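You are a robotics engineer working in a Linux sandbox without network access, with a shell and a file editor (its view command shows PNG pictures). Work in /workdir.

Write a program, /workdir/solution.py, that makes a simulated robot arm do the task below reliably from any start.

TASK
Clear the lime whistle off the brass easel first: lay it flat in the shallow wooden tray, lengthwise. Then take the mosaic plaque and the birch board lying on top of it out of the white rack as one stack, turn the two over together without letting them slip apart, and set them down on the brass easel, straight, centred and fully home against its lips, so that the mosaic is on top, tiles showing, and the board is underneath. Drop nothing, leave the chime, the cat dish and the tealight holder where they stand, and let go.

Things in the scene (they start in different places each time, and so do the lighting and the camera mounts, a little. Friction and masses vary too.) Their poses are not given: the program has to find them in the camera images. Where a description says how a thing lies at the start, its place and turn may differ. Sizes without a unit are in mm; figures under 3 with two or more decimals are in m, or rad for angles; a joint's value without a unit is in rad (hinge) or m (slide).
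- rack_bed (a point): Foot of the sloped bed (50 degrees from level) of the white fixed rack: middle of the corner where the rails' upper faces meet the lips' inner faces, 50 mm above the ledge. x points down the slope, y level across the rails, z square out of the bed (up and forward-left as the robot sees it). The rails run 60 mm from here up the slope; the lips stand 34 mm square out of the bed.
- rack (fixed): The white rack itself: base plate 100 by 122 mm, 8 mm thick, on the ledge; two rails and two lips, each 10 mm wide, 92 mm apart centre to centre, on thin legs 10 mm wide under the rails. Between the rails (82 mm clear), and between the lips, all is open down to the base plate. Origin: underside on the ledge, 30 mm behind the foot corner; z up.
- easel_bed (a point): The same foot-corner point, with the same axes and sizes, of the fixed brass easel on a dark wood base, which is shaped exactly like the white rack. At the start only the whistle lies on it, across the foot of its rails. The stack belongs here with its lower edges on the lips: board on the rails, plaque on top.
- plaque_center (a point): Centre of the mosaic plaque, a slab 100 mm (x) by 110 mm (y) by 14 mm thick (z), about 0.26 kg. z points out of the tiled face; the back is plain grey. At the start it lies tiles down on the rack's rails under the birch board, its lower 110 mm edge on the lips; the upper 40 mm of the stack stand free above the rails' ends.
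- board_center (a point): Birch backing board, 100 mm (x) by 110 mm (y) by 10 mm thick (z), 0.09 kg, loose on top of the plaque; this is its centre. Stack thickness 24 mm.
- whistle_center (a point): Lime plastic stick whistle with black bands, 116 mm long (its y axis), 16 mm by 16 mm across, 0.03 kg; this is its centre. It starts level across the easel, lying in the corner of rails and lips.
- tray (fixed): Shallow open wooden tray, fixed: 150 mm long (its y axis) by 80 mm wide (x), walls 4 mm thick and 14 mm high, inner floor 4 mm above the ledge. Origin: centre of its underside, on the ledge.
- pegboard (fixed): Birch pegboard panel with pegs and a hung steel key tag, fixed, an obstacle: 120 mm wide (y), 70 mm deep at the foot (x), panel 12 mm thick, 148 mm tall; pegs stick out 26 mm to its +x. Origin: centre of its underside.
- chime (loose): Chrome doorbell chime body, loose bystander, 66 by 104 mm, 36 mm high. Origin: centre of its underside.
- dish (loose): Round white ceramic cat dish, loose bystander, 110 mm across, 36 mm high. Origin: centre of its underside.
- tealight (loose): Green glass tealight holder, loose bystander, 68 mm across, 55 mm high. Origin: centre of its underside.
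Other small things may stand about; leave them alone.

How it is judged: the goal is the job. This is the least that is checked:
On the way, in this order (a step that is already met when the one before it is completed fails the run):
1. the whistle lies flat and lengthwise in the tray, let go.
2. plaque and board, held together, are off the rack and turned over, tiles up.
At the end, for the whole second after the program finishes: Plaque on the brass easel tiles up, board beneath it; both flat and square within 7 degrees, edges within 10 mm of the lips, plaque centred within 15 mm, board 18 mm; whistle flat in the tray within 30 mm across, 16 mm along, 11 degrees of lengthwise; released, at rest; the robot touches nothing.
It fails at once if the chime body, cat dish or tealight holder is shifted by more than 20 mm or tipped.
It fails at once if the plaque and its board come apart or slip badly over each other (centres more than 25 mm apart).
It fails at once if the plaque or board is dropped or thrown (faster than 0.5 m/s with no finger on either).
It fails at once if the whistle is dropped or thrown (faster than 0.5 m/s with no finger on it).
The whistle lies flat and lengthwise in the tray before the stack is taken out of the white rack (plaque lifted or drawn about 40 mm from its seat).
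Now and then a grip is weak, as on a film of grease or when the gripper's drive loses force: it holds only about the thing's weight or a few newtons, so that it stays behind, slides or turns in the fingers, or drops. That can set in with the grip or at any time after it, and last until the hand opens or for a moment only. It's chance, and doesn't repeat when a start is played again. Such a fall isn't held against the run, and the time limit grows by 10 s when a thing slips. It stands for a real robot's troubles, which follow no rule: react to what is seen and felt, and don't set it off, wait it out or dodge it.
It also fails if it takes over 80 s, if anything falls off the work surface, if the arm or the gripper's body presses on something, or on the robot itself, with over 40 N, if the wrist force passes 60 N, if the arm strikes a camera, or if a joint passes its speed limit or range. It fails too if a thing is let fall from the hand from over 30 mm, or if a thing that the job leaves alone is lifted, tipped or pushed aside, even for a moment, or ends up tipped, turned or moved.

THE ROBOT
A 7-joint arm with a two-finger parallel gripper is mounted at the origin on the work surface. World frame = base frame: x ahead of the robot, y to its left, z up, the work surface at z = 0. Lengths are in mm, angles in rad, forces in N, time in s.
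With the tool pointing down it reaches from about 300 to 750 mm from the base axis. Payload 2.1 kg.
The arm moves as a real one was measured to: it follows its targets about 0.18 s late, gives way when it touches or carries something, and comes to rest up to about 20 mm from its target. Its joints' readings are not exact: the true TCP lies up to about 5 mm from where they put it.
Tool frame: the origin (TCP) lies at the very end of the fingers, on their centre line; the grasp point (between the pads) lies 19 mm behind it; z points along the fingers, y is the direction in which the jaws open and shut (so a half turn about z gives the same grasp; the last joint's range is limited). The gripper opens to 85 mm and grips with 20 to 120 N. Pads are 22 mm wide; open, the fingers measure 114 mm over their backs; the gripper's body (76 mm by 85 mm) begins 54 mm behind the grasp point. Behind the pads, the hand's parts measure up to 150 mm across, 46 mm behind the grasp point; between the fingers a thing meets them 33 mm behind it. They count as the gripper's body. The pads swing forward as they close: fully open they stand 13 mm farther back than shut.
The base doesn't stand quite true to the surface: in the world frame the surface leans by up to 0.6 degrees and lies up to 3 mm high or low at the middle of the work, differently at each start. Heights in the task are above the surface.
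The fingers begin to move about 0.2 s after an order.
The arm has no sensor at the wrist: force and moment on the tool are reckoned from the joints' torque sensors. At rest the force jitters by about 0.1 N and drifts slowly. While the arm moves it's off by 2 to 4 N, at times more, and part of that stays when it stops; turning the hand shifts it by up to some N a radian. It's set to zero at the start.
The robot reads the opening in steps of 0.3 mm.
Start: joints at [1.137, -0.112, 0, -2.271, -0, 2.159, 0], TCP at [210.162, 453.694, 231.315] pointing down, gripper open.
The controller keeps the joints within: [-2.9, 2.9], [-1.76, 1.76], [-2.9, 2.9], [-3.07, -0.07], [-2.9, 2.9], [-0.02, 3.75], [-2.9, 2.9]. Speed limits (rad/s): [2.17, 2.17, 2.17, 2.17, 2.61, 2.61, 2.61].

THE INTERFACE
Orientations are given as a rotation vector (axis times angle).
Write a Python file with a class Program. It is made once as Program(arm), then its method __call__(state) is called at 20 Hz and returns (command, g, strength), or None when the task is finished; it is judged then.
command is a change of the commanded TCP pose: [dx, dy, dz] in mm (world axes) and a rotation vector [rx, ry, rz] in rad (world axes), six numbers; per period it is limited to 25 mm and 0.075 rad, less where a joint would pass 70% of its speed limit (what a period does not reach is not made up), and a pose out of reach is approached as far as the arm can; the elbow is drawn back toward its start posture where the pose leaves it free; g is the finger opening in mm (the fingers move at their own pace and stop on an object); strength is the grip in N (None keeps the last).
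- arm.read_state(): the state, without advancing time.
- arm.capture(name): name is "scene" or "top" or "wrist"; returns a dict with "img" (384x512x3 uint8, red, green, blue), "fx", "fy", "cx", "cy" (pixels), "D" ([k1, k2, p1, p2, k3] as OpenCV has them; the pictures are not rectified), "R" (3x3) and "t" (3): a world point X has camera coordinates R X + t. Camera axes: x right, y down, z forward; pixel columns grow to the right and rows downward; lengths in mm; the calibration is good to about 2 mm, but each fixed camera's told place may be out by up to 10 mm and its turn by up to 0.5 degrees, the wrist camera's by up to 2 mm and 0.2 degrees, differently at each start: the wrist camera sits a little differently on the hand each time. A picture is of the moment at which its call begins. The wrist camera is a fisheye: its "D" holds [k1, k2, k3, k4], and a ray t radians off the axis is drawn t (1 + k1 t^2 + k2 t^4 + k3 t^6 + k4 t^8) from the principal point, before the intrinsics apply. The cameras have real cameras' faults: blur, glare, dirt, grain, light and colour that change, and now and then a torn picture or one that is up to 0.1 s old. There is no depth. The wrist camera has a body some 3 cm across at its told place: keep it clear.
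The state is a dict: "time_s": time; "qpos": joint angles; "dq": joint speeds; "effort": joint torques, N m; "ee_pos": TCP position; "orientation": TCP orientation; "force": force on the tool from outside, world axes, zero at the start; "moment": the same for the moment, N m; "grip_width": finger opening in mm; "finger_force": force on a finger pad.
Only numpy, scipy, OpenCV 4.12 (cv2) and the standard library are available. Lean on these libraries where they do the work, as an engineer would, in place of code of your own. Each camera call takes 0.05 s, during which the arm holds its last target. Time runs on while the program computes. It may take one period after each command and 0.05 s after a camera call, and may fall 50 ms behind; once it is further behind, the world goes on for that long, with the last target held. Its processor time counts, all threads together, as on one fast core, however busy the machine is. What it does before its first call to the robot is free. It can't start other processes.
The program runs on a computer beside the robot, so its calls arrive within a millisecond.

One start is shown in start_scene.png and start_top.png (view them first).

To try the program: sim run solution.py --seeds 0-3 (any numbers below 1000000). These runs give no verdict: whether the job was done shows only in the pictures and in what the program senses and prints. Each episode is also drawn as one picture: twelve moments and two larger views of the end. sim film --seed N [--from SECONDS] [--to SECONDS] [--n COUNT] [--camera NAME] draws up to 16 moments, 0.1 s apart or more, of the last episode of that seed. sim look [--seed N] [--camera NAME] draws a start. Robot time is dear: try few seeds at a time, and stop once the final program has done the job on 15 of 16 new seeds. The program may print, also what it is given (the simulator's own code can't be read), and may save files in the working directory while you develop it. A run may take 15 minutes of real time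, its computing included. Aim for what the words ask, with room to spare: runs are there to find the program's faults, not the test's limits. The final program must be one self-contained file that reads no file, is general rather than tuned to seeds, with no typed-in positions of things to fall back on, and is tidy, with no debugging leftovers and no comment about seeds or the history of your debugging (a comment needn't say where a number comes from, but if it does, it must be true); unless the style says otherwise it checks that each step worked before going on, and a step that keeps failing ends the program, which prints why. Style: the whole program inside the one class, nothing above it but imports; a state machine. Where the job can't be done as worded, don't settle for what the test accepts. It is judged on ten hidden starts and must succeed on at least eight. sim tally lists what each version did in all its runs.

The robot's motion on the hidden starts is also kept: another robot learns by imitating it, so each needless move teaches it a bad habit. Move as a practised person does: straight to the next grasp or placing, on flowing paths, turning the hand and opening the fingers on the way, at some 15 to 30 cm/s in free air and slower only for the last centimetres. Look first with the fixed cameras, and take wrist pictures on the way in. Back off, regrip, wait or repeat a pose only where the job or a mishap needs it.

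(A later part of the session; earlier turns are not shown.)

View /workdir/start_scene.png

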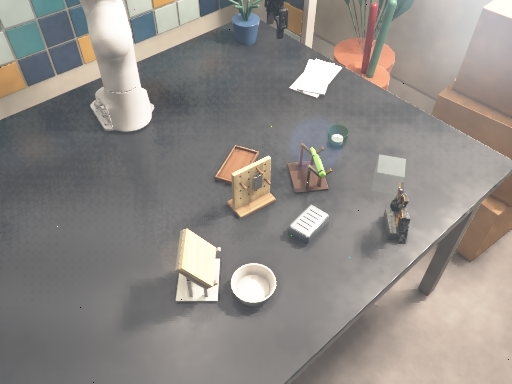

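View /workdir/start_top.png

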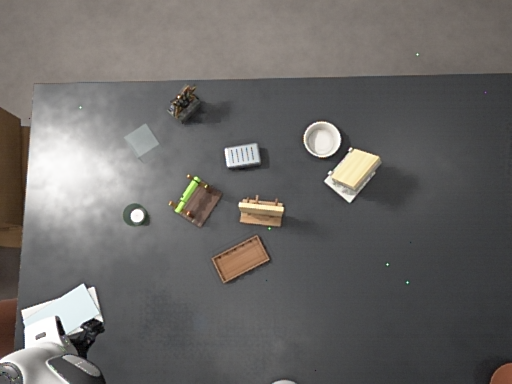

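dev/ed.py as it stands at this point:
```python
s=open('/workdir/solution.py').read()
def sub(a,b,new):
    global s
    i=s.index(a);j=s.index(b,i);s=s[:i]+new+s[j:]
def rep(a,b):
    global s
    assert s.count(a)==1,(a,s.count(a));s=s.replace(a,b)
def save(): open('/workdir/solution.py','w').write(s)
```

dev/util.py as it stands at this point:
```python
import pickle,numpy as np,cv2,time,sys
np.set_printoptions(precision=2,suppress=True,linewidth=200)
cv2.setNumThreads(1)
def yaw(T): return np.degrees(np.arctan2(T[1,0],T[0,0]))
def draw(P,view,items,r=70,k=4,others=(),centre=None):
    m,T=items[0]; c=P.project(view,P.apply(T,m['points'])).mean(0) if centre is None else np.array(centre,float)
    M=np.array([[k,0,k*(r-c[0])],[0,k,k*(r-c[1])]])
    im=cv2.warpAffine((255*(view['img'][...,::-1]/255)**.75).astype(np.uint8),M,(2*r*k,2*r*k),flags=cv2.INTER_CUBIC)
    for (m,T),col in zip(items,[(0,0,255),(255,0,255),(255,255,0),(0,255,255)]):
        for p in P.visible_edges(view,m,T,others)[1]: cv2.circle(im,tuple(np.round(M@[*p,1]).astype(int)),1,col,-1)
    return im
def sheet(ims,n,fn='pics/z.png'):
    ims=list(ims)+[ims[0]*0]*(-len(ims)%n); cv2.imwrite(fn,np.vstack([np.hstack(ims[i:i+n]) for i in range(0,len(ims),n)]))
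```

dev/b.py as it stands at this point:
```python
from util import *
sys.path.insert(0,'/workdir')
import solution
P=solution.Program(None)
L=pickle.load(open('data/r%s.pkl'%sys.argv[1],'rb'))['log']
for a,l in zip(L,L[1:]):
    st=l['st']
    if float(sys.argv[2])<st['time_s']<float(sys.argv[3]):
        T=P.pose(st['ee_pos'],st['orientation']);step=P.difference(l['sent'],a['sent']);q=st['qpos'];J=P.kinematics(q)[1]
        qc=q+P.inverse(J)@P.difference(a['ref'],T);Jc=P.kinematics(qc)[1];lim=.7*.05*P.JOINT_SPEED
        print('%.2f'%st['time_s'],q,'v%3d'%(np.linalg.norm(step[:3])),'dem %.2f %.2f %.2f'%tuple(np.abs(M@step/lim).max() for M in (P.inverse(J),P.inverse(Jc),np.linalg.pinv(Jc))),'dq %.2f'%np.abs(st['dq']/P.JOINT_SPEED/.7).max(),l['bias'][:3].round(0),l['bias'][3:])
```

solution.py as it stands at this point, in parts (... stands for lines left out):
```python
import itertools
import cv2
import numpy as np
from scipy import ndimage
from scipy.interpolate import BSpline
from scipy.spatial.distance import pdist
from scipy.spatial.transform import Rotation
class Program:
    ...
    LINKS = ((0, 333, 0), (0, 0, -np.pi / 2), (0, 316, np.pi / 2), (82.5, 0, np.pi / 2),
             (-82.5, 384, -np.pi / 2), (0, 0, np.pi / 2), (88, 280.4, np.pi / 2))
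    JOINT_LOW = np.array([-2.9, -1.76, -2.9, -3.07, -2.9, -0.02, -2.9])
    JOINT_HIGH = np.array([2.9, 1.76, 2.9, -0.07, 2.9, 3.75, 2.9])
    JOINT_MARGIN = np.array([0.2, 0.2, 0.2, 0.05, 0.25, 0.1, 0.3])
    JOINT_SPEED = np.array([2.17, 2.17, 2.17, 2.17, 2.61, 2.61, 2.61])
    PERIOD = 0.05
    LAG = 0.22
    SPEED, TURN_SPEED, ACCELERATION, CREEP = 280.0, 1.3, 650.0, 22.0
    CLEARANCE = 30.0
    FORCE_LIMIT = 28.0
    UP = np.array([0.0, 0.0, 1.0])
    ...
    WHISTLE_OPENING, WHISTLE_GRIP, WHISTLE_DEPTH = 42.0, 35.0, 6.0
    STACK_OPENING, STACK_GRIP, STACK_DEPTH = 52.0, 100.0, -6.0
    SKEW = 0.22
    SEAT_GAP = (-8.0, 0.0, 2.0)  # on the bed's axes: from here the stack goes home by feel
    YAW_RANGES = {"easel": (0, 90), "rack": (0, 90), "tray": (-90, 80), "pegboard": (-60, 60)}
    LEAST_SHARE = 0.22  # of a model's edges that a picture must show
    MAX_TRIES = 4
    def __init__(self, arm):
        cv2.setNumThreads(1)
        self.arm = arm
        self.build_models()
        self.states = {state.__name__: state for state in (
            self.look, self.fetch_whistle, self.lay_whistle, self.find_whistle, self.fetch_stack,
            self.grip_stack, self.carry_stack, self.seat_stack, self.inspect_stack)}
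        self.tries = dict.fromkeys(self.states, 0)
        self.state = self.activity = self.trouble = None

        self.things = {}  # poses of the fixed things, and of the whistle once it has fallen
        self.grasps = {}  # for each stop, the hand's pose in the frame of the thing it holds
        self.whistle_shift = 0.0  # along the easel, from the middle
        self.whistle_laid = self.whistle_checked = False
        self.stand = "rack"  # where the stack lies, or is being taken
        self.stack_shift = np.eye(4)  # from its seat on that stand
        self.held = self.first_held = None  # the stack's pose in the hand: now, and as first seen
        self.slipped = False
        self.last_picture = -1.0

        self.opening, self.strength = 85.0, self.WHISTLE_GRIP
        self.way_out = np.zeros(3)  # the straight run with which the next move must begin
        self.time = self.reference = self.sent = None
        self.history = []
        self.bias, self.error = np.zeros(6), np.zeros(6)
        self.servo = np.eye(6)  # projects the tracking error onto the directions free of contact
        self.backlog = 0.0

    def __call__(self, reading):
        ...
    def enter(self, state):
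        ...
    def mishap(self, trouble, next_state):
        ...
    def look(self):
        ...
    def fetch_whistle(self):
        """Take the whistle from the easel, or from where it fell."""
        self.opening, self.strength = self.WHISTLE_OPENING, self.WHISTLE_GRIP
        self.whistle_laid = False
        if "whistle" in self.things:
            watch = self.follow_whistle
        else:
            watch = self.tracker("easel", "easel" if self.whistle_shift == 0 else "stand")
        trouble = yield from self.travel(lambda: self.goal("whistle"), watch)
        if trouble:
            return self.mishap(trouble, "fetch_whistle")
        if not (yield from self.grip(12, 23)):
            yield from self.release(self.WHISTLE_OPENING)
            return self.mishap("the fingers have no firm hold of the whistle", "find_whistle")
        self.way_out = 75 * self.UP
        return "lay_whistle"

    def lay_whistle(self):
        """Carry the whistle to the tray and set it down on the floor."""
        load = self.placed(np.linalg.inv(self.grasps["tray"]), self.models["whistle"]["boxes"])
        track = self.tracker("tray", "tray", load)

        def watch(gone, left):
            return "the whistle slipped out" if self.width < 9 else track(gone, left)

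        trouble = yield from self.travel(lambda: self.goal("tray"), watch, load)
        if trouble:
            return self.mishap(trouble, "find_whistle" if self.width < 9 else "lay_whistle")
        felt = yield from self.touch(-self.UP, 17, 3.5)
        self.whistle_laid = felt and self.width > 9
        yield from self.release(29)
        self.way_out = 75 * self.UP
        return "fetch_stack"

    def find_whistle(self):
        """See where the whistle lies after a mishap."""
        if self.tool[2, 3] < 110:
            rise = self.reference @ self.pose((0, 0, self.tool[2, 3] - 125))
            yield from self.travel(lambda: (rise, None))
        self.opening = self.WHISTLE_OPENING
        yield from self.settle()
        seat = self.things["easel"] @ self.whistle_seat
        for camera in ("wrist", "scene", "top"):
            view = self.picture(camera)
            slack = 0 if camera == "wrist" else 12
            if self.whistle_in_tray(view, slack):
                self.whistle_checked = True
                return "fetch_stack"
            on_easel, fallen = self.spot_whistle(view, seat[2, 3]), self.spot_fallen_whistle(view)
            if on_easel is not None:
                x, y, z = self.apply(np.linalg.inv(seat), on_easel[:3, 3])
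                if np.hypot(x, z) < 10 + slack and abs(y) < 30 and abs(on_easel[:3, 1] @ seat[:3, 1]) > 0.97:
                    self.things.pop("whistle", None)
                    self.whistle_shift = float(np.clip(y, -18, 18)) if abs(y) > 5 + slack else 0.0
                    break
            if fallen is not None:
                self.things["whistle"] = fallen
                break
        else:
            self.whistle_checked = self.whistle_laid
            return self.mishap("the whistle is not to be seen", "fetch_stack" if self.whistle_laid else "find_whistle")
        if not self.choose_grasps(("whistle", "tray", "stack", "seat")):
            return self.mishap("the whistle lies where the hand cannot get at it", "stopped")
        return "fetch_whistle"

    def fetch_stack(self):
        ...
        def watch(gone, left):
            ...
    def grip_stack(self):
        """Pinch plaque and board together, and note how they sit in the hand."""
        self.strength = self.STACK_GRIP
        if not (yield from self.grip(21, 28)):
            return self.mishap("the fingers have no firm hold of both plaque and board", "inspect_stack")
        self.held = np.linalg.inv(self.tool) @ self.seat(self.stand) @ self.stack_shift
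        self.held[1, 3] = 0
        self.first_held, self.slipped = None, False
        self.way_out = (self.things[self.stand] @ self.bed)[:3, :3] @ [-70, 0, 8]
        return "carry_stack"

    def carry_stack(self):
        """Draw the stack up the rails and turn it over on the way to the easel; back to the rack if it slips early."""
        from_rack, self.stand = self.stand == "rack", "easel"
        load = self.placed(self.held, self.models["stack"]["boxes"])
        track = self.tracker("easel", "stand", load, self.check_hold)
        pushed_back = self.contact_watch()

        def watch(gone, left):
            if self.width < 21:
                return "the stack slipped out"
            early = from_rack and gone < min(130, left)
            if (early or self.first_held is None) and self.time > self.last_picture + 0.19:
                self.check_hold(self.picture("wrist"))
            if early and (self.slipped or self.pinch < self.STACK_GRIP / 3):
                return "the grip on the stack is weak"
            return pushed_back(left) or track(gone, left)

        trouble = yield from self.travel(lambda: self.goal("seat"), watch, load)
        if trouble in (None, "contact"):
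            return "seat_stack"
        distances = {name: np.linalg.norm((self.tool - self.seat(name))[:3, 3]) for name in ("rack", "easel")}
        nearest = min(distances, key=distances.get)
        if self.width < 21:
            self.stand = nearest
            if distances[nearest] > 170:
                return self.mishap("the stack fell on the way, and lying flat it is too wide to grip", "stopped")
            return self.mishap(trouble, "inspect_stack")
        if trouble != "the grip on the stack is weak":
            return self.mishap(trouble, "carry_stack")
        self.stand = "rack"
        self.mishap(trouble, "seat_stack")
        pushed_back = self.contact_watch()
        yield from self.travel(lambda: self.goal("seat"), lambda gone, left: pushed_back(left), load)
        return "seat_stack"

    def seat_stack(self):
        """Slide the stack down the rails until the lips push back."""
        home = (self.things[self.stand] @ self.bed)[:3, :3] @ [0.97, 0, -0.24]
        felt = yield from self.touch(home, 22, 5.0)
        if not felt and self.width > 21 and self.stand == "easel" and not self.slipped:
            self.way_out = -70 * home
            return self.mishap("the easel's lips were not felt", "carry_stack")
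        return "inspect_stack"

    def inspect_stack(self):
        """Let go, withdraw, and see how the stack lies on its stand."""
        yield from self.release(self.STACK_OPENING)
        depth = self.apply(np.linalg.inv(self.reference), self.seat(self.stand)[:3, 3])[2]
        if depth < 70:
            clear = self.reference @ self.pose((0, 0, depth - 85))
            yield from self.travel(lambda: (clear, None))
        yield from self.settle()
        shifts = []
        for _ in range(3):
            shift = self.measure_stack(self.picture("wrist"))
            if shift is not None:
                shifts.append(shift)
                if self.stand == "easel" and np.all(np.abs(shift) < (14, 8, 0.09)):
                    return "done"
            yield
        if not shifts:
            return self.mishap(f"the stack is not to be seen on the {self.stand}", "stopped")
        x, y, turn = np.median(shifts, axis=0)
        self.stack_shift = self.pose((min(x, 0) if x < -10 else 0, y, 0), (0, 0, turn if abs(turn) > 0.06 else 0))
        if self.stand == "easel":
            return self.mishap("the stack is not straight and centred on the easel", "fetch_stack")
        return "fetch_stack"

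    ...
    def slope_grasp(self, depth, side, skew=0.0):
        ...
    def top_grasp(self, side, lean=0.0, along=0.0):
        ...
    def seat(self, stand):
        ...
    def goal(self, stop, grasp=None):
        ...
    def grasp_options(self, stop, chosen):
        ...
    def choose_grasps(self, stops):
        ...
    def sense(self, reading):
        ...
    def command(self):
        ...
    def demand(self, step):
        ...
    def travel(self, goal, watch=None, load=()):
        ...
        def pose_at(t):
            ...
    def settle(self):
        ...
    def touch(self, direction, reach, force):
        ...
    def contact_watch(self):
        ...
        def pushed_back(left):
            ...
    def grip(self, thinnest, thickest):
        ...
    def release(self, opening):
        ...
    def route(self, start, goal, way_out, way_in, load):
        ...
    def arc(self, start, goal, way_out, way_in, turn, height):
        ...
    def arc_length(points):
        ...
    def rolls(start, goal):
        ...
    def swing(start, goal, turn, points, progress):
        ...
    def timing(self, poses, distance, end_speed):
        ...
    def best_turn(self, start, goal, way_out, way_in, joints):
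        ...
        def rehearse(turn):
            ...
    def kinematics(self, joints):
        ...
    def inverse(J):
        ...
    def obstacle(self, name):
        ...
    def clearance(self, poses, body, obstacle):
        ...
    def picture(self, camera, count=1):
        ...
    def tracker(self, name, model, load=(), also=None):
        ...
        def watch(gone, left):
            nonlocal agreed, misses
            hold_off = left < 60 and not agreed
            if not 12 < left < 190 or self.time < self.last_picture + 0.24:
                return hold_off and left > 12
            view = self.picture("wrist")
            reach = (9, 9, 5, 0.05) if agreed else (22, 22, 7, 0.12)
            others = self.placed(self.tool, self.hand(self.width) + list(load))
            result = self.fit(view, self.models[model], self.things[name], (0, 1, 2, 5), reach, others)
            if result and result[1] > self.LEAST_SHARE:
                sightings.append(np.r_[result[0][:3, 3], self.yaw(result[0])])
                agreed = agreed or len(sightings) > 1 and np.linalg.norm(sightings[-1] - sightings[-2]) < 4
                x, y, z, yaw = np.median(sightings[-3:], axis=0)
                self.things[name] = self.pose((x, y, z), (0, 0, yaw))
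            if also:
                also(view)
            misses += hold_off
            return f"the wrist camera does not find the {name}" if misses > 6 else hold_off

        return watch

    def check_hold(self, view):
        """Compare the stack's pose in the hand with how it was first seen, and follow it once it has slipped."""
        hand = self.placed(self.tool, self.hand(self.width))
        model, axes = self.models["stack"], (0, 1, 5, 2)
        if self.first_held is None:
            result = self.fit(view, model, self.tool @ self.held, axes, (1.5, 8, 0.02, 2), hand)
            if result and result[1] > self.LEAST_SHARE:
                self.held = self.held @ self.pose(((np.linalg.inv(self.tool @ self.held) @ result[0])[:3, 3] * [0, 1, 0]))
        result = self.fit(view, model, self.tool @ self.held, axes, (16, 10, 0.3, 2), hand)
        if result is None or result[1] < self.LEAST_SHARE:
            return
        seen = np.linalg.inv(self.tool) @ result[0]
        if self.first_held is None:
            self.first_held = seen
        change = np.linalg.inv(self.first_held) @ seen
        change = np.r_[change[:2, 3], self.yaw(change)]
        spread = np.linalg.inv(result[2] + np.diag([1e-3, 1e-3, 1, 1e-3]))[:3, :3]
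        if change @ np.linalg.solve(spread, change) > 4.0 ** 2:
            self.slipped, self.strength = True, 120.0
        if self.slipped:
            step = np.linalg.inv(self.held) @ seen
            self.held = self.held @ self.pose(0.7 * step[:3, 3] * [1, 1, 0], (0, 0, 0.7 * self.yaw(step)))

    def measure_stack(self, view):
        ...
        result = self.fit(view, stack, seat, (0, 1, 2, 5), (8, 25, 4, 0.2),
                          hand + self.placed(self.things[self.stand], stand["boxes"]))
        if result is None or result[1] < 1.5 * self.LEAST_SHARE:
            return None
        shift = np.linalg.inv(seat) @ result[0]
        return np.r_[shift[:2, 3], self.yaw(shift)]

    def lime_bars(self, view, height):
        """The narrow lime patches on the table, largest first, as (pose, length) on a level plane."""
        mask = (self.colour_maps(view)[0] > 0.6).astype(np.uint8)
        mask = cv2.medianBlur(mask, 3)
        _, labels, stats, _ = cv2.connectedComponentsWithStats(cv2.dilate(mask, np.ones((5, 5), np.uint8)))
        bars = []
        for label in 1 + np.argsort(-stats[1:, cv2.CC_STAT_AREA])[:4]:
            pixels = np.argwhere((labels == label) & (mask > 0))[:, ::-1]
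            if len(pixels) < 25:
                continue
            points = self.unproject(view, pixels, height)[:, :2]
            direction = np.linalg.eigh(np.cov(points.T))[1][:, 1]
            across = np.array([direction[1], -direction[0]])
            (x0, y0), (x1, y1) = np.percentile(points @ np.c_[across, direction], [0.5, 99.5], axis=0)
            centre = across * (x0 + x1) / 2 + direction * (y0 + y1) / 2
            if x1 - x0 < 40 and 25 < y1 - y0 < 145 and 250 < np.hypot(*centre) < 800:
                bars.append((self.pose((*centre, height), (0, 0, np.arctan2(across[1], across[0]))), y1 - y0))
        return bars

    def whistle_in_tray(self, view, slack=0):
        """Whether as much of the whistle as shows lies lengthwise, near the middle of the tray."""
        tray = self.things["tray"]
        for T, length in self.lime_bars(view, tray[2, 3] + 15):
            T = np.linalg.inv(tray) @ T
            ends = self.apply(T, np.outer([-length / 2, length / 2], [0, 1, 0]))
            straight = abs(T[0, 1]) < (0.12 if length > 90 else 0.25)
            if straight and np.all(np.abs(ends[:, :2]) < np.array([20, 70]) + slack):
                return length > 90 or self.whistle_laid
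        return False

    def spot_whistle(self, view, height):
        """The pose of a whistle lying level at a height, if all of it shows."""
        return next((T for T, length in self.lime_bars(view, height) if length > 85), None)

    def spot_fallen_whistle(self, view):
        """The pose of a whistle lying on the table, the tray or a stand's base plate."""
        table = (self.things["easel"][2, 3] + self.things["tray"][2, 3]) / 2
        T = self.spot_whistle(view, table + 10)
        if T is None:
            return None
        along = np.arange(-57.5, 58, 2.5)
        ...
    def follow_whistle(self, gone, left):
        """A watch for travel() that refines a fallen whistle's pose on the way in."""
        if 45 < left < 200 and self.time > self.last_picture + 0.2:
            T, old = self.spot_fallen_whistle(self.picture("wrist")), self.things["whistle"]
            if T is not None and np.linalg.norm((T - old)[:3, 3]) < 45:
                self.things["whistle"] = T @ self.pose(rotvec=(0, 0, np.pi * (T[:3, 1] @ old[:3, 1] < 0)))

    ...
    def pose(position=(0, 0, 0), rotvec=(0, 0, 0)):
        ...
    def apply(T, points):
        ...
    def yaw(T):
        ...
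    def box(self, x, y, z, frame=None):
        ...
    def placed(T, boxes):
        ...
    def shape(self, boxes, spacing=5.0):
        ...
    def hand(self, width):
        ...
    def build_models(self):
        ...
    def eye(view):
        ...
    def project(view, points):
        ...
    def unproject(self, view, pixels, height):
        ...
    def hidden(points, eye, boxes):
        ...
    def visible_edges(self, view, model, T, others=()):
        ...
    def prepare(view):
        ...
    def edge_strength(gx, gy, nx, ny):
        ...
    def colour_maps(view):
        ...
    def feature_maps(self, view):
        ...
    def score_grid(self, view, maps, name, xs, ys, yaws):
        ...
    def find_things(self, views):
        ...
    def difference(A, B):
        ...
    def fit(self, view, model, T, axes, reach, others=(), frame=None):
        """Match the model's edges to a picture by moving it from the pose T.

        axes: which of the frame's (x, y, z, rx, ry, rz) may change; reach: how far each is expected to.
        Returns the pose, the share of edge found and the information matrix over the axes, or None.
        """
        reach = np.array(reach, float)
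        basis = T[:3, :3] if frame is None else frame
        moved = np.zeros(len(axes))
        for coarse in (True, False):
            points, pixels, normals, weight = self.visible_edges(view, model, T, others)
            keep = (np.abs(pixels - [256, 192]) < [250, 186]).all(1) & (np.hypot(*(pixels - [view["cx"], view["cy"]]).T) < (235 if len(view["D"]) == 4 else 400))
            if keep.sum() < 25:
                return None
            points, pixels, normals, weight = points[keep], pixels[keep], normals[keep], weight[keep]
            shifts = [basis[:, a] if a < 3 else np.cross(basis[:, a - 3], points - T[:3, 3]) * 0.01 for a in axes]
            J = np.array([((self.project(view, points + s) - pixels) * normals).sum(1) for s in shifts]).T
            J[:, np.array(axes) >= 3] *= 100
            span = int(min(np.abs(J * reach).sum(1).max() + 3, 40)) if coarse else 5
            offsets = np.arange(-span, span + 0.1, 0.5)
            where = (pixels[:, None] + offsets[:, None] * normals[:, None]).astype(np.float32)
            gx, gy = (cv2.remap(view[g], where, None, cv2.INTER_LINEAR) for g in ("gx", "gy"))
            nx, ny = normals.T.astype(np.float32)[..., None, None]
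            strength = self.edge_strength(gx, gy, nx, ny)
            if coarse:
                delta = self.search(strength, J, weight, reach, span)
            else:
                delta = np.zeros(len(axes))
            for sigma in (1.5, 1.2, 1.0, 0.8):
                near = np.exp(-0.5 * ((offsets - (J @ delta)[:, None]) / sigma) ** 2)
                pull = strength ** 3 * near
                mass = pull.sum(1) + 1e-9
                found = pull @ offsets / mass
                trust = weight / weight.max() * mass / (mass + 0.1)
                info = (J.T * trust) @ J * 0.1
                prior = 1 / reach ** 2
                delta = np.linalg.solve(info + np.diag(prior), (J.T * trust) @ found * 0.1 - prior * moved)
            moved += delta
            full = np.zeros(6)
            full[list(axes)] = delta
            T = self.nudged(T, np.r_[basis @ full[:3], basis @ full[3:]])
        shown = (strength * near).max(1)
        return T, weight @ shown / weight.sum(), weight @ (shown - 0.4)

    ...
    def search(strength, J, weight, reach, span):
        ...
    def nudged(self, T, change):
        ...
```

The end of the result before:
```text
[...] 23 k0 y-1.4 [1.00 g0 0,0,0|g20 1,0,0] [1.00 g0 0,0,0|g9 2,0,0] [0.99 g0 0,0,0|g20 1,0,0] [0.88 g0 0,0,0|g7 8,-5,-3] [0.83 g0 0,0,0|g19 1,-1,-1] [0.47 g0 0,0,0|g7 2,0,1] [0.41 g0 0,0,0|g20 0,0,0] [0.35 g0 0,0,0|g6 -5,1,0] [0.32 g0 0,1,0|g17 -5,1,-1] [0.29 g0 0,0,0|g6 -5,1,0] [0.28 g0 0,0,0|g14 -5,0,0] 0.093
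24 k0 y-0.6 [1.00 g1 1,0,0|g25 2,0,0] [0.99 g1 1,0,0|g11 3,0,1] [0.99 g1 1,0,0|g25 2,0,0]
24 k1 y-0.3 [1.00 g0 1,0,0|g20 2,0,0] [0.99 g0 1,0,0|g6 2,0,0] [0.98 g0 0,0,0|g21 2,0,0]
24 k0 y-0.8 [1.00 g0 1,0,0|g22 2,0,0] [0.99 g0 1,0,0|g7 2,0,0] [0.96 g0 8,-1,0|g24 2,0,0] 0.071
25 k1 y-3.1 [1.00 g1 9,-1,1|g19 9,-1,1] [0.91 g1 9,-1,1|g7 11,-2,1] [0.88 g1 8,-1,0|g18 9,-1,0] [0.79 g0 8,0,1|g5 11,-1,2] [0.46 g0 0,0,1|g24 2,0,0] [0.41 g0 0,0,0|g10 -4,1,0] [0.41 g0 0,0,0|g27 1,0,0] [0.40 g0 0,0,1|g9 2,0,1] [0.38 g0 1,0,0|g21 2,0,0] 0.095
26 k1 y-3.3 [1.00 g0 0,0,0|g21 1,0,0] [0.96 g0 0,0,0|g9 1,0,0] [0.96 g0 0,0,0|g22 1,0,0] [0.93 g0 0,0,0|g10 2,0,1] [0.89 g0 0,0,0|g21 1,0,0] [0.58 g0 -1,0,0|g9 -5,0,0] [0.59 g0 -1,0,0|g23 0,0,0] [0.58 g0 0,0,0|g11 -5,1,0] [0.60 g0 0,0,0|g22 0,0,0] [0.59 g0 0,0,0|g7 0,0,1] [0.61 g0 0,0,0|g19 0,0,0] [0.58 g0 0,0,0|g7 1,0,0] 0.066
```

```bash
cd /workdir/dev; python3 - <<'E'
from ed import *
sub("    def check_hold(","    def lime_bars(",'''    def rival(self, view, T, moves, others):
        """Fit the stack near the pose T, then after each of some moves, a few in each period.

        Returns the fit near T, the best of the others, and how much more evidence that has.
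        """
        model, axes = self.models["stack"], (0, 1, 2, 5)
        near = best = self.fit(view, model, T, axes, (3, 2.5, 2.5, 0.03), others)
        if near is None:
            return None, None, 0
        for n, move in enumerate(moves):
            if n % 6 == 0:
                yield
            result = self.fit(view, model, T @ move, axes, (7, 5, 2, 0.07), others)
            if result and result[2] > best[2]:
                best = result
        return near, best, best[2] - near[2]

    def note_hold(self):
        """See how far to one side the board and the whole stack sit in the fingers."""
        view, hand, T = self.picture("wrist"), self.placed(self.tool, self.hand(self.width)), self.tool @ self.held
        fits = [(self.fit(view, model, T, (0, 1, 2, 5), (1.5, 5, 2, 0.02), hand), model) for model in self.stacks]
        result, model = max(fits, key=lambda pair: pair[0][2] if pair[0] else -np.inf)
        if result and result[1] > self.LEAST_SHARE:
            self.models["stack"] = model
            self.held = self.held @ self.pose((np.linalg.inv(T) @ result[0])[:3, 3] * [0, 1, 0.5])

    def check_hold(self, view):
        """Over a few periods: see whether the stack has slid or turned in the fingers, and if so, follow it."""
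        tool = self.tool
        about_pads = self.pose((-25, 0, 0))
        moves = [about_pads @ self.pose((slide, 0, 0), (0, 0, 0.14 * turn)) @ np.linalg.inv(about_pads)
                 for slide in (3, 18) for turn in range(-3, 4)] + [self.pose((slide, 0, 0)) for slide in (-10, 10, 30)]
        _, best, gain = yield from self.rival(view, tool @ self.held, moves, self.placed(tool, self.hand(self.width)))
        if gain > (2.5 if self.slipped else 5.0):
            change = np.linalg.inv(tool @ self.held) @ best[0]
            self.held = self.held @ self.pose(change[:3, 3] * [1, 1, 0], (0, 0, self.yaw(change)))
            self.slipped, self.strength = True, 120.0

    def measure_stack(self):
        """How far the stack lies from its seat (down the slope, sideways, turned), or None if it is not seen."""
        view, hand, stand = self.picture("wrist"), self.placed(self.tool, self.hand(self.width)), self.models["stand"]
        result = self.fit(view, stand, self.things[self.stand], (0, 1, 2, 5), (7, 7, 3, 0.04),
                          hand + self.placed(self.seat(self.stand), self.models["stack"]["boxes"]))
        if result and result[1] > self.LEAST_SHARE:
            self.things[self.stand] = result[0]
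        seat = self.seat(self.stand)
        moves = [self.pose((0, y, 0), (0, 0, turn)) for y in (-18, -9, 0, 9, 18) for turn in (-0.14, 0, 0.14)]
        others = hand + self.placed(self.things[self.stand], stand["boxes"])
        near, best, gain = yield from self.rival(view, seat, moves, others)
        result = best if gain > 2.5 else near
        if result is None or result[1] < 1.5 * self.LEAST_SHARE:
            return None
        shift = np.linalg.inv(seat) @ result[0]
        return np.r_[shift[:2, 3], self.yaw(shift)]

''')
rep('self.measure_stack(self.picture("wrist"))','yield from self.measure_stack()')
rep('''                    return "done"
            yield
''','''                    return "done"
''')
rep("        self.held = self.first_held = None  # the stack's pose in the hand: now, and as first seen","        self.held = None  # the stack's pose in the hand")
rep("        self.first_held, self.slipped = None, False\n","        self.note_hold()\n        self.slipped = False\n")
rep('''self.way_out = (self.things[self.stand] @ self.bed)[:3, :3] @ [-70, 0, 8]
''','''self.way_out = (self.things[self.stand] @ self.bed)[:3, :3] @ [-70, 0, 8]
        yield
''')
sub('        track = self.tracker("easel", "stand", load, self.check_hold)','        trouble = yield from self.travel(lambda: self.goal("seat"), watch, load)','''        may_return = from_rack and self.tries["carry_stack"] < self.MAX_TRIES - 1
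        pushed_back, checks = self.contact_watch(), []

        def check(view):
            if not checks:
                checks.append(self.check_hold(view))

        track = self.tracker("easel", "stand", load, check)

        def watch(gone, left):
            if self.width < 21:
                return "the stack slipped out"
            if checks and next(checks[0], "over"):
                checks.clear()
            if may_return and gone < min(170, left):
                if self.slipped or self.pinch < self.STACK_GRIP / 3:
                    return "the grip on the stack is weak"
                if 45 < gone < 135 and not checks:
                    check(self.picture("wrist"))
            return pushed_back(left) or track(gone, left)

''')
rep("self.touch(home, 22, 5.0)","self.touch(home, 32 if self.slipped else 22, 5.0)")
rep("        Returns the pose, the share of edge found and the information matrix over the axes, or None.","        Returns the pose, the share of edge found and the evidence (edge found less edge missed), or None.")
rep("                info = (J.T * trust) @ J * 0.1\n","                info = (J.T * trust) @ J * 0.1\n")
save()
E
cd ..; cat > dev/h3.py <<'E'
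from util import *
sys.path.insert(0,'/workdir')
import solution,itertools
from multiprocessing import Pool
def run(g):
    try:
        while True: next(g)
    except StopIteration as e: return e.value
class Q(solution.Program):
    def picture(s,*a): return s.v
    def rival(s,*a):
        r=yield from super().rival(*a);s.gain=r[2];return r
def go(s):
  P=Q(None);d=pickle.load(open('data/r%s.pkl'%s,'rb'));first=True;o=[[],[],[],[]];out='';fin=[]
  for p in d['pics']:
    if p['cam']!='wrist':continue
    P.v=P.prepare(p['view']);P.tool=p['tool'];P.width=p['width'];P.things=dict(p['things'])
    if p['state']=='carry_stack':
        if first:P.held=p['held'];P.note_hold();H=P.held;first=False
        for k,W in enumerate([np.eye(4),P.pose((-12,0,0)),P.pose((-22,0,0)),P.pose((-25,0,0),(0,0,.17*(-1)**len(o[0])))@P.pose((25,0,0))]):
            P.held=H@W;P.slipped=False;run(P.check_hold(P.v));o[k].append(int(round(P.gain)))
    else: first=True
    if p['state'] in('inspect_stack','withdraw'):
        P.stand=min(('rack','easel'),key=lambda n:np.linalg.norm((P.things[n]-P.tool)[:3,3]));S=P.stack_seat
        for y in (0,11,-11):
            P.things=dict(p['things']);P.stack_seat=S@P.pose((0,y,0));r=run(P.measure_stack());fin.append('g%.1f %s'%(P.gain,None if r is None else (r*[1,1,57]).round().astype(int)))
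        P.stack_seat=S;fin.append('/')
  return '%s %s\n    %s'%(s,o,' '.join(fin))
print('\n'.join(Pool(4).map(go,sys.argv[1:])))
E
OMP_NUM_THREADS=1 python3 dev/h3.py 0 5 6 7 19 20 21 22 23 24 25 26
cat > dev/w.py <<'E'
from util import *
sys.path.insert(0,'/workdir')
import solution
P=solution.Program(None);ims=[];P.whistle_laid=True
for s in sys.argv[1:]:
  d=pickle.load(open('data/r%s.pkl'%s,'rb'))
  for p in d['pics']:
    if p['state'] in('fetch_stack','find_whistle') and p['cam']=='wrist' and np.linalg.norm((p['tool']-p['things']['tray'])[:3,3])<170:
        P.things=p['things'];v=p['view'];ok=P.whistle_in_tray(v);tr=P.things['tray']
        print(s,p['time'],ok,[((D:=np.linalg.inv(tr)@T)[:2,3].round(),round(yaw(D)),round(l)) for T,l in P.lime_bars(v,tr[2,3]+15)])
        if not ok:
            ims.append(draw(P,v,[(P.sketches['tray'],tr)],r=99,k=2));ims.append(draw(P,dict(v,img=np.dstack([P.colour_maps(v)[0]*255]*3)),[(P.sketches['tray'],tr)],r=99,k=2))
if ims:sheet(ims,4)
E
python3 dev/w.py 0 5 6 19 20 21 22 23 24 25 26
```

View /workdir/pics/z.png

```text
0 [[5, 4, 5, 5, 1, 2, 2, 0, 0, 0], [7, 7, 6, 7, 1, 1, 1, 1, 0, 3], [7, 7, 7, 12, 11, 10, 11, 11, 12, 11], [14, 6, 14, 4, 9, 7, 8, 5, 9, 3]]
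    g0.8 [0 1 0] g5.7 [-1 19  7] g8.5 [-1 -2  8] /
5 [[2, 2, 2, 2, 2, 1, 1, 2, 2, 2], [7, 7, 6, 6, 5, 8, 7, 8, 7, 7], [7, 7, 7, 9, 7, 19, 17, 18, 16, 17], [5, 7, 5, 7, 4, 10, 4, 11, 3, 11]]
    g2.1 [0 0 0] g8.4 [ 1  7 -6] g5.6 [  1 -14  -6] /
6 [[0, 0, 0, 0, 0, 0, 1, 0, 1, 1], [4, 4, 5, 3, 2, 3, 4, 3, 4, 5], [16, 15, 14, 12, 12, 12, 10, 6, 11, 12], [8, 2, 8, 1, 6, 3, 6, 2, 4, 3]]
    g0.1 [0 1 0] g2.4 [0 0 0] g4.7 [ 0 -9  0] /
7 [[0, 0, 0, 2, 2, 1, 0, 0, 0, 0, 1, 2, 0, 0, 0, 0, 0, 1], [5, 5, 6, 4, 4, 4, 3, 5, 6, 6, 8, 12, 11, 8, 6, 5, 7, 7], [12, 12, 14, 16, 14, 20, 16, 15, 17, 16, 15, 19, 16, 18, 18, 18, 18, 18], [4, 10, 7, 10, 11, 12, 10, 14, 16, 15, 12, 18, 10, 13, 6, 16, 9, 14]]
    g0.0 [0 0 0] g5.1 [ 2 18  8] g4.6 [ 2 -2  9] /
19 [[0, 0, 0, 0, 1, 0, 0, 0, 0, 0], [10, 10, 12, 9, 11, 10, 10, 11, 9, 7], [14, 15, 13, 14, 12, 11, 13, 12, 10, 11], [10, 17, 11, 12, 10, 13, 4, 10, 4, 9]]
    g0.4 [0 1 0] g5.5 [1 9 8] g2.9 [ 3 -3  2] /
20 [[0, 0, 0, 0, 2, 0, 0, 0, 0, 0, 0], [9, 10, 8, 7, 10, 9, 8, 9, 8, 10, 9], [13, 14, 13, 16, 13, 15, 12, 13, 14, 13, 14], [14, 8, 14, 9, 17, 10, 15, 9, 16, 7, 12]]
    g3.9 [ 0 -8 -1] g0.4 [ 0  2 -1] g10.3 [  0 -18   0] /
21 [[1, 1, 1, 0, 0, 0, 0, 0, 0, 0, 0, 0, 0, 0, 0, 0, 0, 0, 0, 0, 0, 0, 0, 0, 0, 0, 0, 0], [5, 5, 5, 2, 2, 3, 4, 5, 4, 6, 6, 5, 4, 5, 4, 4, 4, 4, 4, 4, 5, 5, 3, 2, 2, 0, 2, 2], [14, 15, 15, 11, 11, 15, 15, 13, 13, 16, 16, 15, 15, 13, 13, 15, 15, 16, 17, 13, 13, 15, 13, 11, 11, 10, 5, 9], [9, 4, 9, 2, 9, 2, 10, 2, 5, 3, 9, 3, 10, 3, 7, 3, 8, 3, 9, 3, 8, 3, 8, 4, 5, 4, 5, 3]]
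    g1.2 [0 0 0] g3.4 [  0 -14  -2] g3.7 [ 0  6 -3] / g0.5 [0 0 0] g2.9 [  2 -14  -5] g3.7 [ 1 10  0] / g1.7 [0 0 0] g3.4 [  1 -18  -8] g5.1 [ 0  3 -9] / g1.4 [0 0 0] g5.3 [  0 -17  -9] g5.7 [-1  3 -9] / g0.1 [0 0 0] g4.0 [  1 -17  -8] g4.4 [ 0  3 -9] / g0.0 [0 0 0] g3.1 [ 0 -6  7] g5.0 [ 1 10  0] / g0.0 [0 0 0] g4.3 [ 1 -6  6] g4.1 [ 1 10  0] / g0.0 [0 0 0] g3.5 [ 1 -6  6] g4.8 [ 1 10  0] / g0.7 [0 0 0] g4.3 [  1 -17  -8] g5.9 [ 2 10 -1] / g0.1 [0 0 0] g2.7 [ 1 13  5] g4.2 [ 1 -7  7] /
22 [[0, 0, 0, 0, 0, 0, 1, 0, 0], [4, 3, 3, 4, 5, 5, 6, 6, 6], [12, 12, 12, 11, 15, 15, 12, 17, 16], [7, 8, 7, 9, 9, 11, 8, 8, 8]]
    g0.1 [0 0 0] g4.0 [-1 11 -1] g3.7 [ 0 -1  9] /
23 [[0, 0, 0, 0, 0, 0, 0, 1, 2, 0, 0], [7, 7, 8, 4, 6, 5, 2, 3, 3, 4, 3], [13, 13, 13, 12, 12, 12, 11, 15, 11, 9, 6], [13, 10, 13, 8, 12, 11, 8, 12, 8, 11, 8]]
    g0.4 [ 0 -1  0] g6.2 [0 9 1] g5.5 [  0 -11   1] /
24 [[3, 3, 3, 0, 0, 0, 1, 1, 2], [8, 7, 7, 10, 10, 6, 6, 6, 8], [16, 16, 17, 13, 13, 12, 15, 16, 15], [16, 9, 14, 8, 12, 7, 14, 9, 15]]
    g0.0 [0 1 0] g5.2 [ 1 -9  1] g4.8 [ 1 11  0] / g0.0 [0 1 0] g5.7 [ 1 -9  0] g5.2 [ 1 12  0] / g0.1 [0 1 0] g4.8 [ 0 -3 -6] g5.5 [ 1 11  0] / g0.0 [0 1 0] g3.7 [ 2 -8  0] g3.7 [ 1 15  0] / g0.2 [0 1 0] g3.9 [ 1 -8  0] g4.2 [ 2 12  0] / g0.0 [0 1 0] g4.1 [ 1 -5 -6] g2.9 [ 1 16 -7] / g0.2 [ 0 -1  0] g9.0 [  0 -13  -1] g5.6 [ 0  9 -1] / g0.9 [ 0 -1  0] g8.9 [  2 -14  -1] g5.1 [ 1  9 -1] / g0.6 [ 0 -1  0] g8.4 [  2 -14  -1] g5.1 [ 1  9 -1] /
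25 [[3, 3, 3, 2, 0, 0, 0, 0, 0], [6, 5, 5, 4, 5, 4, 5, 6, 6], [11, 10, 11, 13, 12, 17, 18, 17, 16], [12, 8, 13, 8, 13, 11, 12, 11, 9]]
    g0.6 [ 0 -1  0] g0.7 [0 1 0] g7.0 [  1 -13  -1] /
26 [[0, 0, 0, 0, 1, 0, 0, 0, 0, 0, 0, 0], [5, 5, 5, 5, 5, 1, 2, 2, 2, 3, 4, 3], [14, 14, 14, 15, 13, 14, 14, 13, 11, 12, 12, 12], [12, 11, 13, 12, 13, 13, 11, 14, 11, 11, 9, 12]]
    g0.0 [0 0 0] g3.8 [ 0  2 -8] g5.7 [  0 -19  -8] /
0 11.0167 False []
0 11.2167 False []
0 11.4167 False []
0 11.6167 False []
0 11.8167 False []
0 12.0167 False []
0 12.2167 False []
0 12.4167 False []
0 12.6167 False []
0 12.8667 False []
5 9.8583 True [(array([1., 2.]), 3, 115)]
6 10.7167 True [(array([1., 3.]), 1, 115)]
6 10.9167 True [(array([1., 2.]), 1, 115)]
6 11.1167 True [(array([0., 1.]), 4, 115)]
6 11.3167 True [(array([-2., 10.]), -1, 96)]
19 10.3167 True [(array([-1.,  1.]), 2, 113)]
19 10.5167 True [(array([-1.,  0.]), 2, 112)]
19 10.7167 True [(array([-1., -2.]), 1, 112)]
19 10.9167 True [(array([-1., -2.]), 1, 113)]
19 11.1167 True [(array([-1., -2.]), 1, 112)]
20 10.5917 True [(array([ 1., -0.]), 2, 113)]
21 14.7083 True [(array([ 2., -1.]), 2, 112)]
21 15.5083 True [(array([-2., -1.]), 2, 111)]
21 15.7583 True [(array([-4., -0.]), 3, 111)]
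21 16.0083 True [(array([-4.,  0.]), 3, 111)]
22 9.6833 True [(array([ 1., -1.]), 2, 114)]
23 11.7167 True [(array([ 0., -2.]), -2, 116)]
23 12.0167 False []
23 12.2667 False []
23 12.5167 False []
23 12.7667 False []
24 10.7 False []
24 10.85 False []
24 11.0 False []
24 11.15 False []
24 11.85 False []
25 12.0917 True [(array([4., 0.]), 2, 112)]
25 12.5417 True [(array([ 2., -0.]), 1, 112)]
25 12.7917 True [(array([1., 0.]), 1, 112)]
25 13.0417 True [(array([0., 1.]), 2, 112)]
25 13.2917 True [(array([-1.,  0.]), 2, 112)]
25 13.5417 True [(array([-3.,  1.]), 2, 113)]
26 12.125 True [(array([2., 2.]), 2, 115)]
26 13.025 True [(array([0., 3.]), 1, 114)]
```

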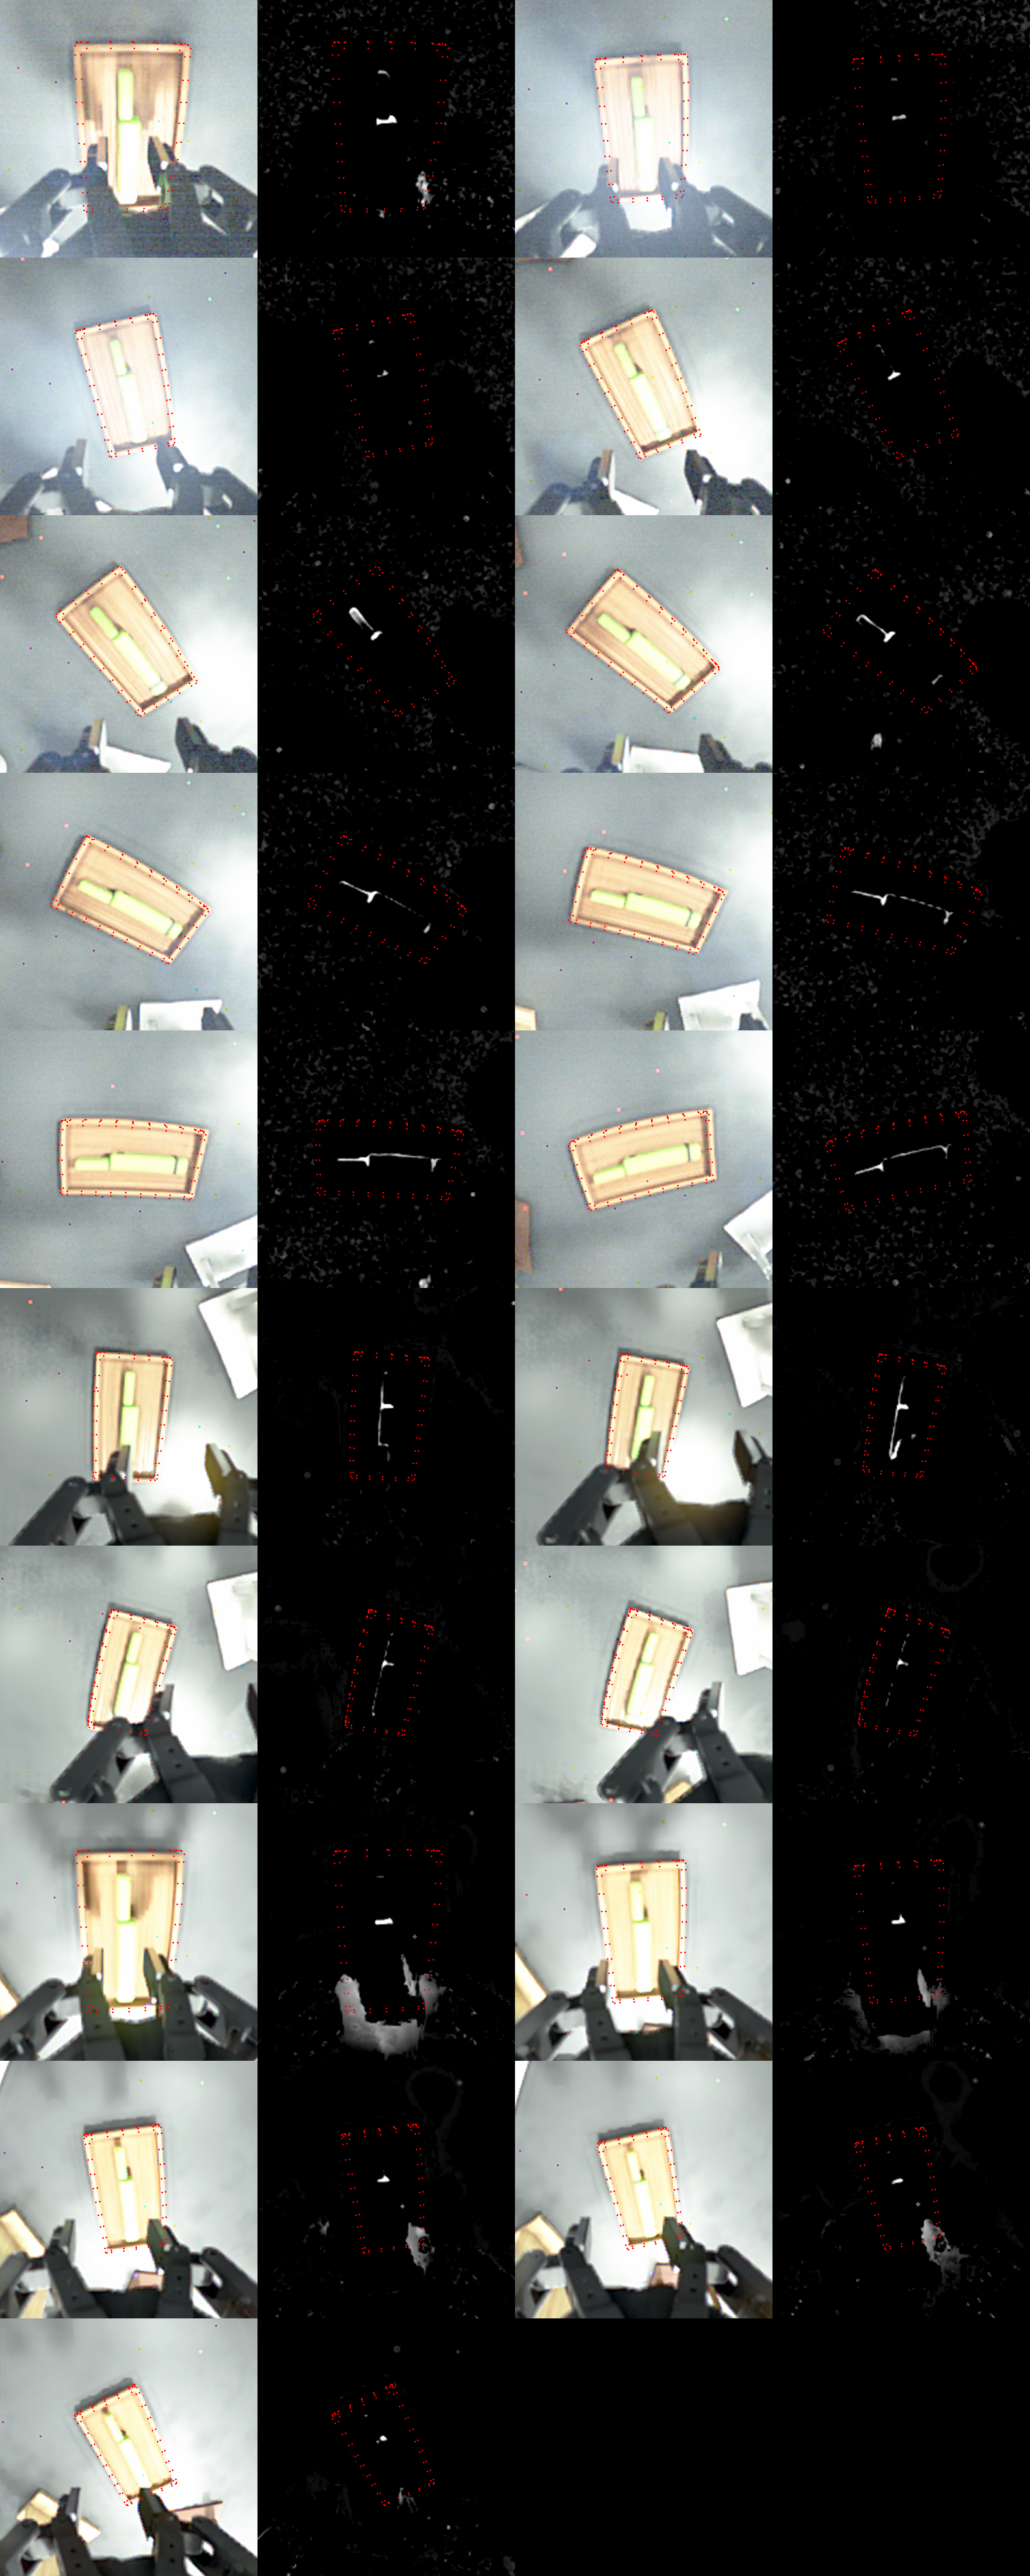

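```bash
cd /workdir/dev; python3 - <<'E'
from ed import *
rep("def rival(self, view, T, moves, others):","def rival(self, view, T, moves, turn, others):")
rep('"""Fit the stack near the pose T, then after each of some moves, a few in each period.\n','"""Fit the stack near the pose T, then within a turn of each of some moves, a few in each period.\n')
rep("(7, 5, 2, 0.07), others","(7, 5, 2, turn), others")
rep("moves, self.placed(tool, self.hand(self.width)))\n        if gain > (2.5 if self.slipped else 5.0):","""moves, 0.07, hand)
        if self.slip_evidence is None:
            self.slip_evidence = max(5.0, gain + 3.5)
        elif gain > self.slip_evidence:""")
rep("        tool = self.tool\n        about_pads","        tool, hand = self.tool, self.placed(self.tool, self.hand(self.width))\n        about_pads")
rep("self.slipped, self.strength = True, 120.0","self.slipped, self.slip_evidence, self.strength = True, 3.0, 120.0")
rep('''see whether the stack has slid or turned in the fingers, and if so, follow it."""''','''see whether the stack has slid or turned in the fingers, and if so, follow it.

        The first picture of a grasp only sets how much evidence a slip must have.
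        """''')
rep("        self.slipped = False\n        self.last","        self.slipped, self.slip_evidence = False, None\n        self.last")
rep('''        self.note_hold()
        self.slipped = False
''','''        view = self.picture("wrist")
        self.note_hold(view)
        self.slipped, self.slip_evidence = False, None
        self.hold_check = self.check_hold(view)
''')
rep("def note_hold(self):","def note_hold(self, view):")
rep('''view, hand, T = self.picture("wrist"), self.placed(self.tool, self.hand(self.width)), self.tool @ self.held''','''hand, T = self.placed(self.tool, self.hand(self.width)), self.tool @ self.held''')
rep('''        pushed_back, checks = self.contact_watch(), []

        def check(view):
            if not checks:
                checks.append(self.check_hold(view))
''','''        pushed_back = self.contact_watch()

        def check(view):
            self.hold_check = self.hold_check or self.check_hold(view)
''')
rep('''            if checks and next(checks[0], "over"):
                checks.clear()
''','''            if self.hold_check and next(self.hold_check, "over"):
                self.hold_check = None
''')
rep("and not checks:","and not self.hold_check:")
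rep("        self.last_picture = -1.0\n","        self.hold_check = None  # a check_hold() under way\n        self.last_picture = -1.0\n")
rep("        moves = [self.pose((0, y, 0), (0, 0, turn)) for y in (-18, -9, 0, 9, 18) for turn in (-0.14, 0, 0.14)]\n","""        # On both lips the stack lies square; it can only be turned much when it is off to one side.
        moves = [self.pose((0, y, 0)) for y in (-18, -12, -6, 6, 12, 18)]
        moves += [self.pose((0, y, 0), (0, 0, turn)) for y in (-18, 18) for turn in (-0.2, 0.2)]
""")
rep("self.rival(view, seat, moves, others)","self.rival(view, seat, moves, 0.03, others)")
rep("        self.whistle_laid = self.whistle_checked = False\n","        self.whistle_laid = None  # its pose, once it has been felt to touch the tray's floor\n        self.whistle_checked = False\n")
rep("        self.whistle_laid = False\n","        self.whistle_laid = None\n")
rep("        self.whistle_laid = felt and self.width > 9\n",'        if felt and self.width > 9:\n            self.whistle_laid = self.tool @ np.linalg.inv(self.grasps["whistle"])\n')
sub("            self.whistle_checked = self.whistle_laid","        if not self.choose",'''            self.whistle_checked = self.whistle_laid is not None
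            return self.mishap("the whistle is not to be seen",
                               "fetch_stack" if self.whistle_checked else "find_whistle")
''')
sub("    def whistle_in_tray(","    def spot_whistle",'''    def whistle_in_tray(self, view, slack=0):
        """Whether the whistle lies lengthwise, near the middle of the tray."""
        T = self.spot_whistle(view, self.things["tray"][2, 3] + 15)
        if T is None and self.whistle_laid is not None and not slack:
            T = self.whistle_outline(view, self.whistle_laid, 8)
        if T is None:
            return False
        T = np.linalg.inv(self.things["tray"]) @ T
        return bool(abs(T[0, 1]) < 0.13 and abs(T[0, 3]) < 16 + slack and abs(T[1, 3]) < 11 + slack)

    def whistle_outline(self, view, T, reach):
        """The whistle's pose near T by its edges alone, for when glare bleaches its colour."""
        result = self.fit(view, self.models["whistle"], T, (0, 1, 5), (reach, reach, 0.1),
                          self.placed(self.tool, self.hand(self.width)), np.eye(3))
        return result[0] if result and result[1] > 0.4 else None

''')
rep('''            T, old = self.spot_fallen_whistle(self.picture("wrist")), self.things["whistle"]
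''','''            view, old = self.picture("wrist"), self.things["whistle"]
            T = self.spot_fallen_whistle(view)
            if T is None:
                T = self.whistle_outline(view, old, 16)
''')
rep("length > 85), None)","length > 95), None)")
save()
E
cd ..; sed -i 's/P.note_hold();H=P.held;first=False/P.note_hold(P.v);H=P.held;first=False/; s/P.slipped=False;run/P.slipped=False;P.slip_evidence=99;run/' dev/h3.py;  OMP_NUM_THREADS=1 python3 dev/h3.py 0 5 6 7 19 20 21 22 23 24 25 26 | grep '^  ' | cut -c1-230
cat > dev/w.py <<'E'
from util import *
sys.path.insert(0,'/workdir')
import solution
P=solution.Program(None)
for s in sys.argv[1:]:
  d=pickle.load(open('data/r%s.pkl'%s,'rb'));st=[l['st'] for l in d['log'] if l['state']=='lay_whistle'][-3];o=[]
  P.whistle_laid=P.pose(st['ee_pos'],st['orientation'])@np.linalg.inv(P.slope_grasp(6,-1))
  for p in [p for p in d['pics'] if p['state']=='fetch_stack' and p['tool'][2,3]>30][:4]:
        P.things=p['things'];v=P.prepare(p['view']);P.tool=p['tool'];P.width=p['width'];tr=P.things['tray'];h=P.placed(P.tool,P.hand(P.width))
        r=[P.fit(v,P.models['whistle'],P.nudged(P.whistle_laid,np.r_[tr[:3,0]*x,0,0,0]),(0,1,5),(8,8,.1),h,np.eye(3)) for x in (0,22,-22)]
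        o.append('%s %s %s'%(P.whistle_in_tray(v),[None if x is None else round(float(x[1]),2) for x in r],None if r[0] is None else (np.linalg.inv(tr)@r[0][0])[:2,3].round()))
  print(s,' | '.join(o))
E
python3 dev/w.py 0 5 6 19 20 21 22 23 24 25 26
```

```text
    g0.0 [0 1 0] g4.4 [-1 13  0] g7.1 [ -2 -10   0] /
    g0.9 [0 0 0] g7.5 [ 0 13  0] g4.5 [ 0 -9  0] /
    g0.0 [0 1 0] g2.3 [0 0 0] g4.8 [ -1 -10   0] /
    g0.0 [0 0 0] g5.7 [ 3 11  0] g4.4 [  2 -12   0] /
    g0.7 [0 1 0] g5.1 [ 0 13  0] g2.7 [ 2 -8  0] /
    g4.3 [ 0 -8  0] g0.0 [ 0  2 -1] g10.4 [  0 -18   0] /
    g1.4 [0 0 0] g3.9 [  0 -13   0] g3.8 [ 1 12  1] / g0.0 [0 0 0] g2.8 [  1 -19 -11] g3.9 [ 2 11  0] / g0.7 [0 0 0] g3.3 [  1 -19 -11] g4.1 [1 9 0] / g0.0 [0 0 0] g4.8 [  0 -18 -11] g4.3 [ 1 11  0] / g0.0 [0 0 0] g4.0 [  1 -18 -1
    g0.2 [0 0 0] g4.2 [ 0 12  0] g3.5 [  0 -11   0] /
    g0.0 [ 0 -1  0] g6.2 [ 0 10  0] g6.2 [  0 -12   0] /
    g0.0 [0 1 0] g5.0 [  1 -10   0] g4.7 [ 1 12  0] / g0.0 [0 1 0] g6.4 [  1 -10   0] g5.1 [ 1 13  0] / g0.0 [0 1 0] g4.9 [ 0 -8  0] g5.5 [ 0 12  0] / g0.1 [0 1 0] g3.5 [ 1 -7  0] g3.9 [ 2 13  0] / g0.4 [0 1 0] g3.4 [ 1 -7  0] g4.
    g0.0 [ 0 -1  0] g0.0 [0 1 0] g6.5 [  2 -13   0] /
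    g0.0 [0 0 0] g3.8 [ 1 10  0] g6.0 [  0 -21 -11] /
0 True [0.42, 0.3, 0.3] [1. 2.] | False [0.34, 0.31, 0.22] [2. 2.] | True [0.52, 0.37, 0.32] [2. 2.] | True [0.5, 0.38, 0.3] [2. 2.]
5 True [0.78, 0.41, 0.48] [1. 1.] | True [0.68, 0.43, 0.42] [ 2. -0.] | True [0.67, 0.44, 0.5] [ 2. -0.] | False [None, None, None] None
6 True [0.62, 0.32, 0.36] [1. 1.] | True [0.6, 0.31, 0.36] [-0. -1.] | True [0.61, 0.36, 0.29] [-2. -1.] | True [0.59, 0.34, 0.52] [-8. -3.]
19 True [0.71, 0.42, 0.48] [-0. -2.] | True [0.75, 0.43, 0.45] [-1. -2.] | True [0.76, 0.42, 0.45] [-1. -3.] | True [0.74, 0.44, 0.46] [-1. -3.]
20 True [0.75, 0.45, 0.46] [0. 2.] | True [0.66, 0.48, 0.39] [-3.  1.] | True [0.65, 0.5, 0.36] [-3.  2.] | True [0.66, 0.52, 0.37] [-2.  3.]
21 True [0.74, 0.51, 0.4] [2. 1.] | True [0.7, 0.49, 0.49] [-1.  0.] | True [0.65, 0.5, 0.49] [-2.  0.] | True [0.65, 0.52, 0.49] [-2.  1.]
22 True [0.77, 0.53, 0.53] [ 1. -2.] | True [0.72, 0.56, 0.52] [-3. -1.] | False [None, 0.52, None] None | False [None, None, None] None
23 True [0.77, 0.45, 0.53] [ 1. -1.] | True [0.72, 0.43, 0.5] [-0. -3.] | True [0.69, 0.41, 0.48] [-1. -2.] | True [0.66, 0.49, 0.52] [-1. -2.]
24 True [0.61, 0.42, 0.39] [3. 3.] | True [0.61, 0.31, 0.34] [3. 2.] | True [0.61, 0.36, 0.38] [4. 2.] | True [0.61, 0.35, 0.39] [4. 2.]
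25 True [0.78, 0.57, 0.46] [4. 1.] | True [0.73, 0.53, 0.41] [ 3. -0.] | True [0.69, 0.51, 0.47] [ 2. -0.] | True [0.68, 0.52, 0.44] [ 1. -1.]
26 True [0.68, 0.43, 0.42] [ 1. -1.] | True [0.74, 0.42, 0.39] [-1.  3.] | True [0.74, 0.4, 0.34] [-2.  3.] | True [0.74, 0.41, 0.34] [-2.  4.]
```

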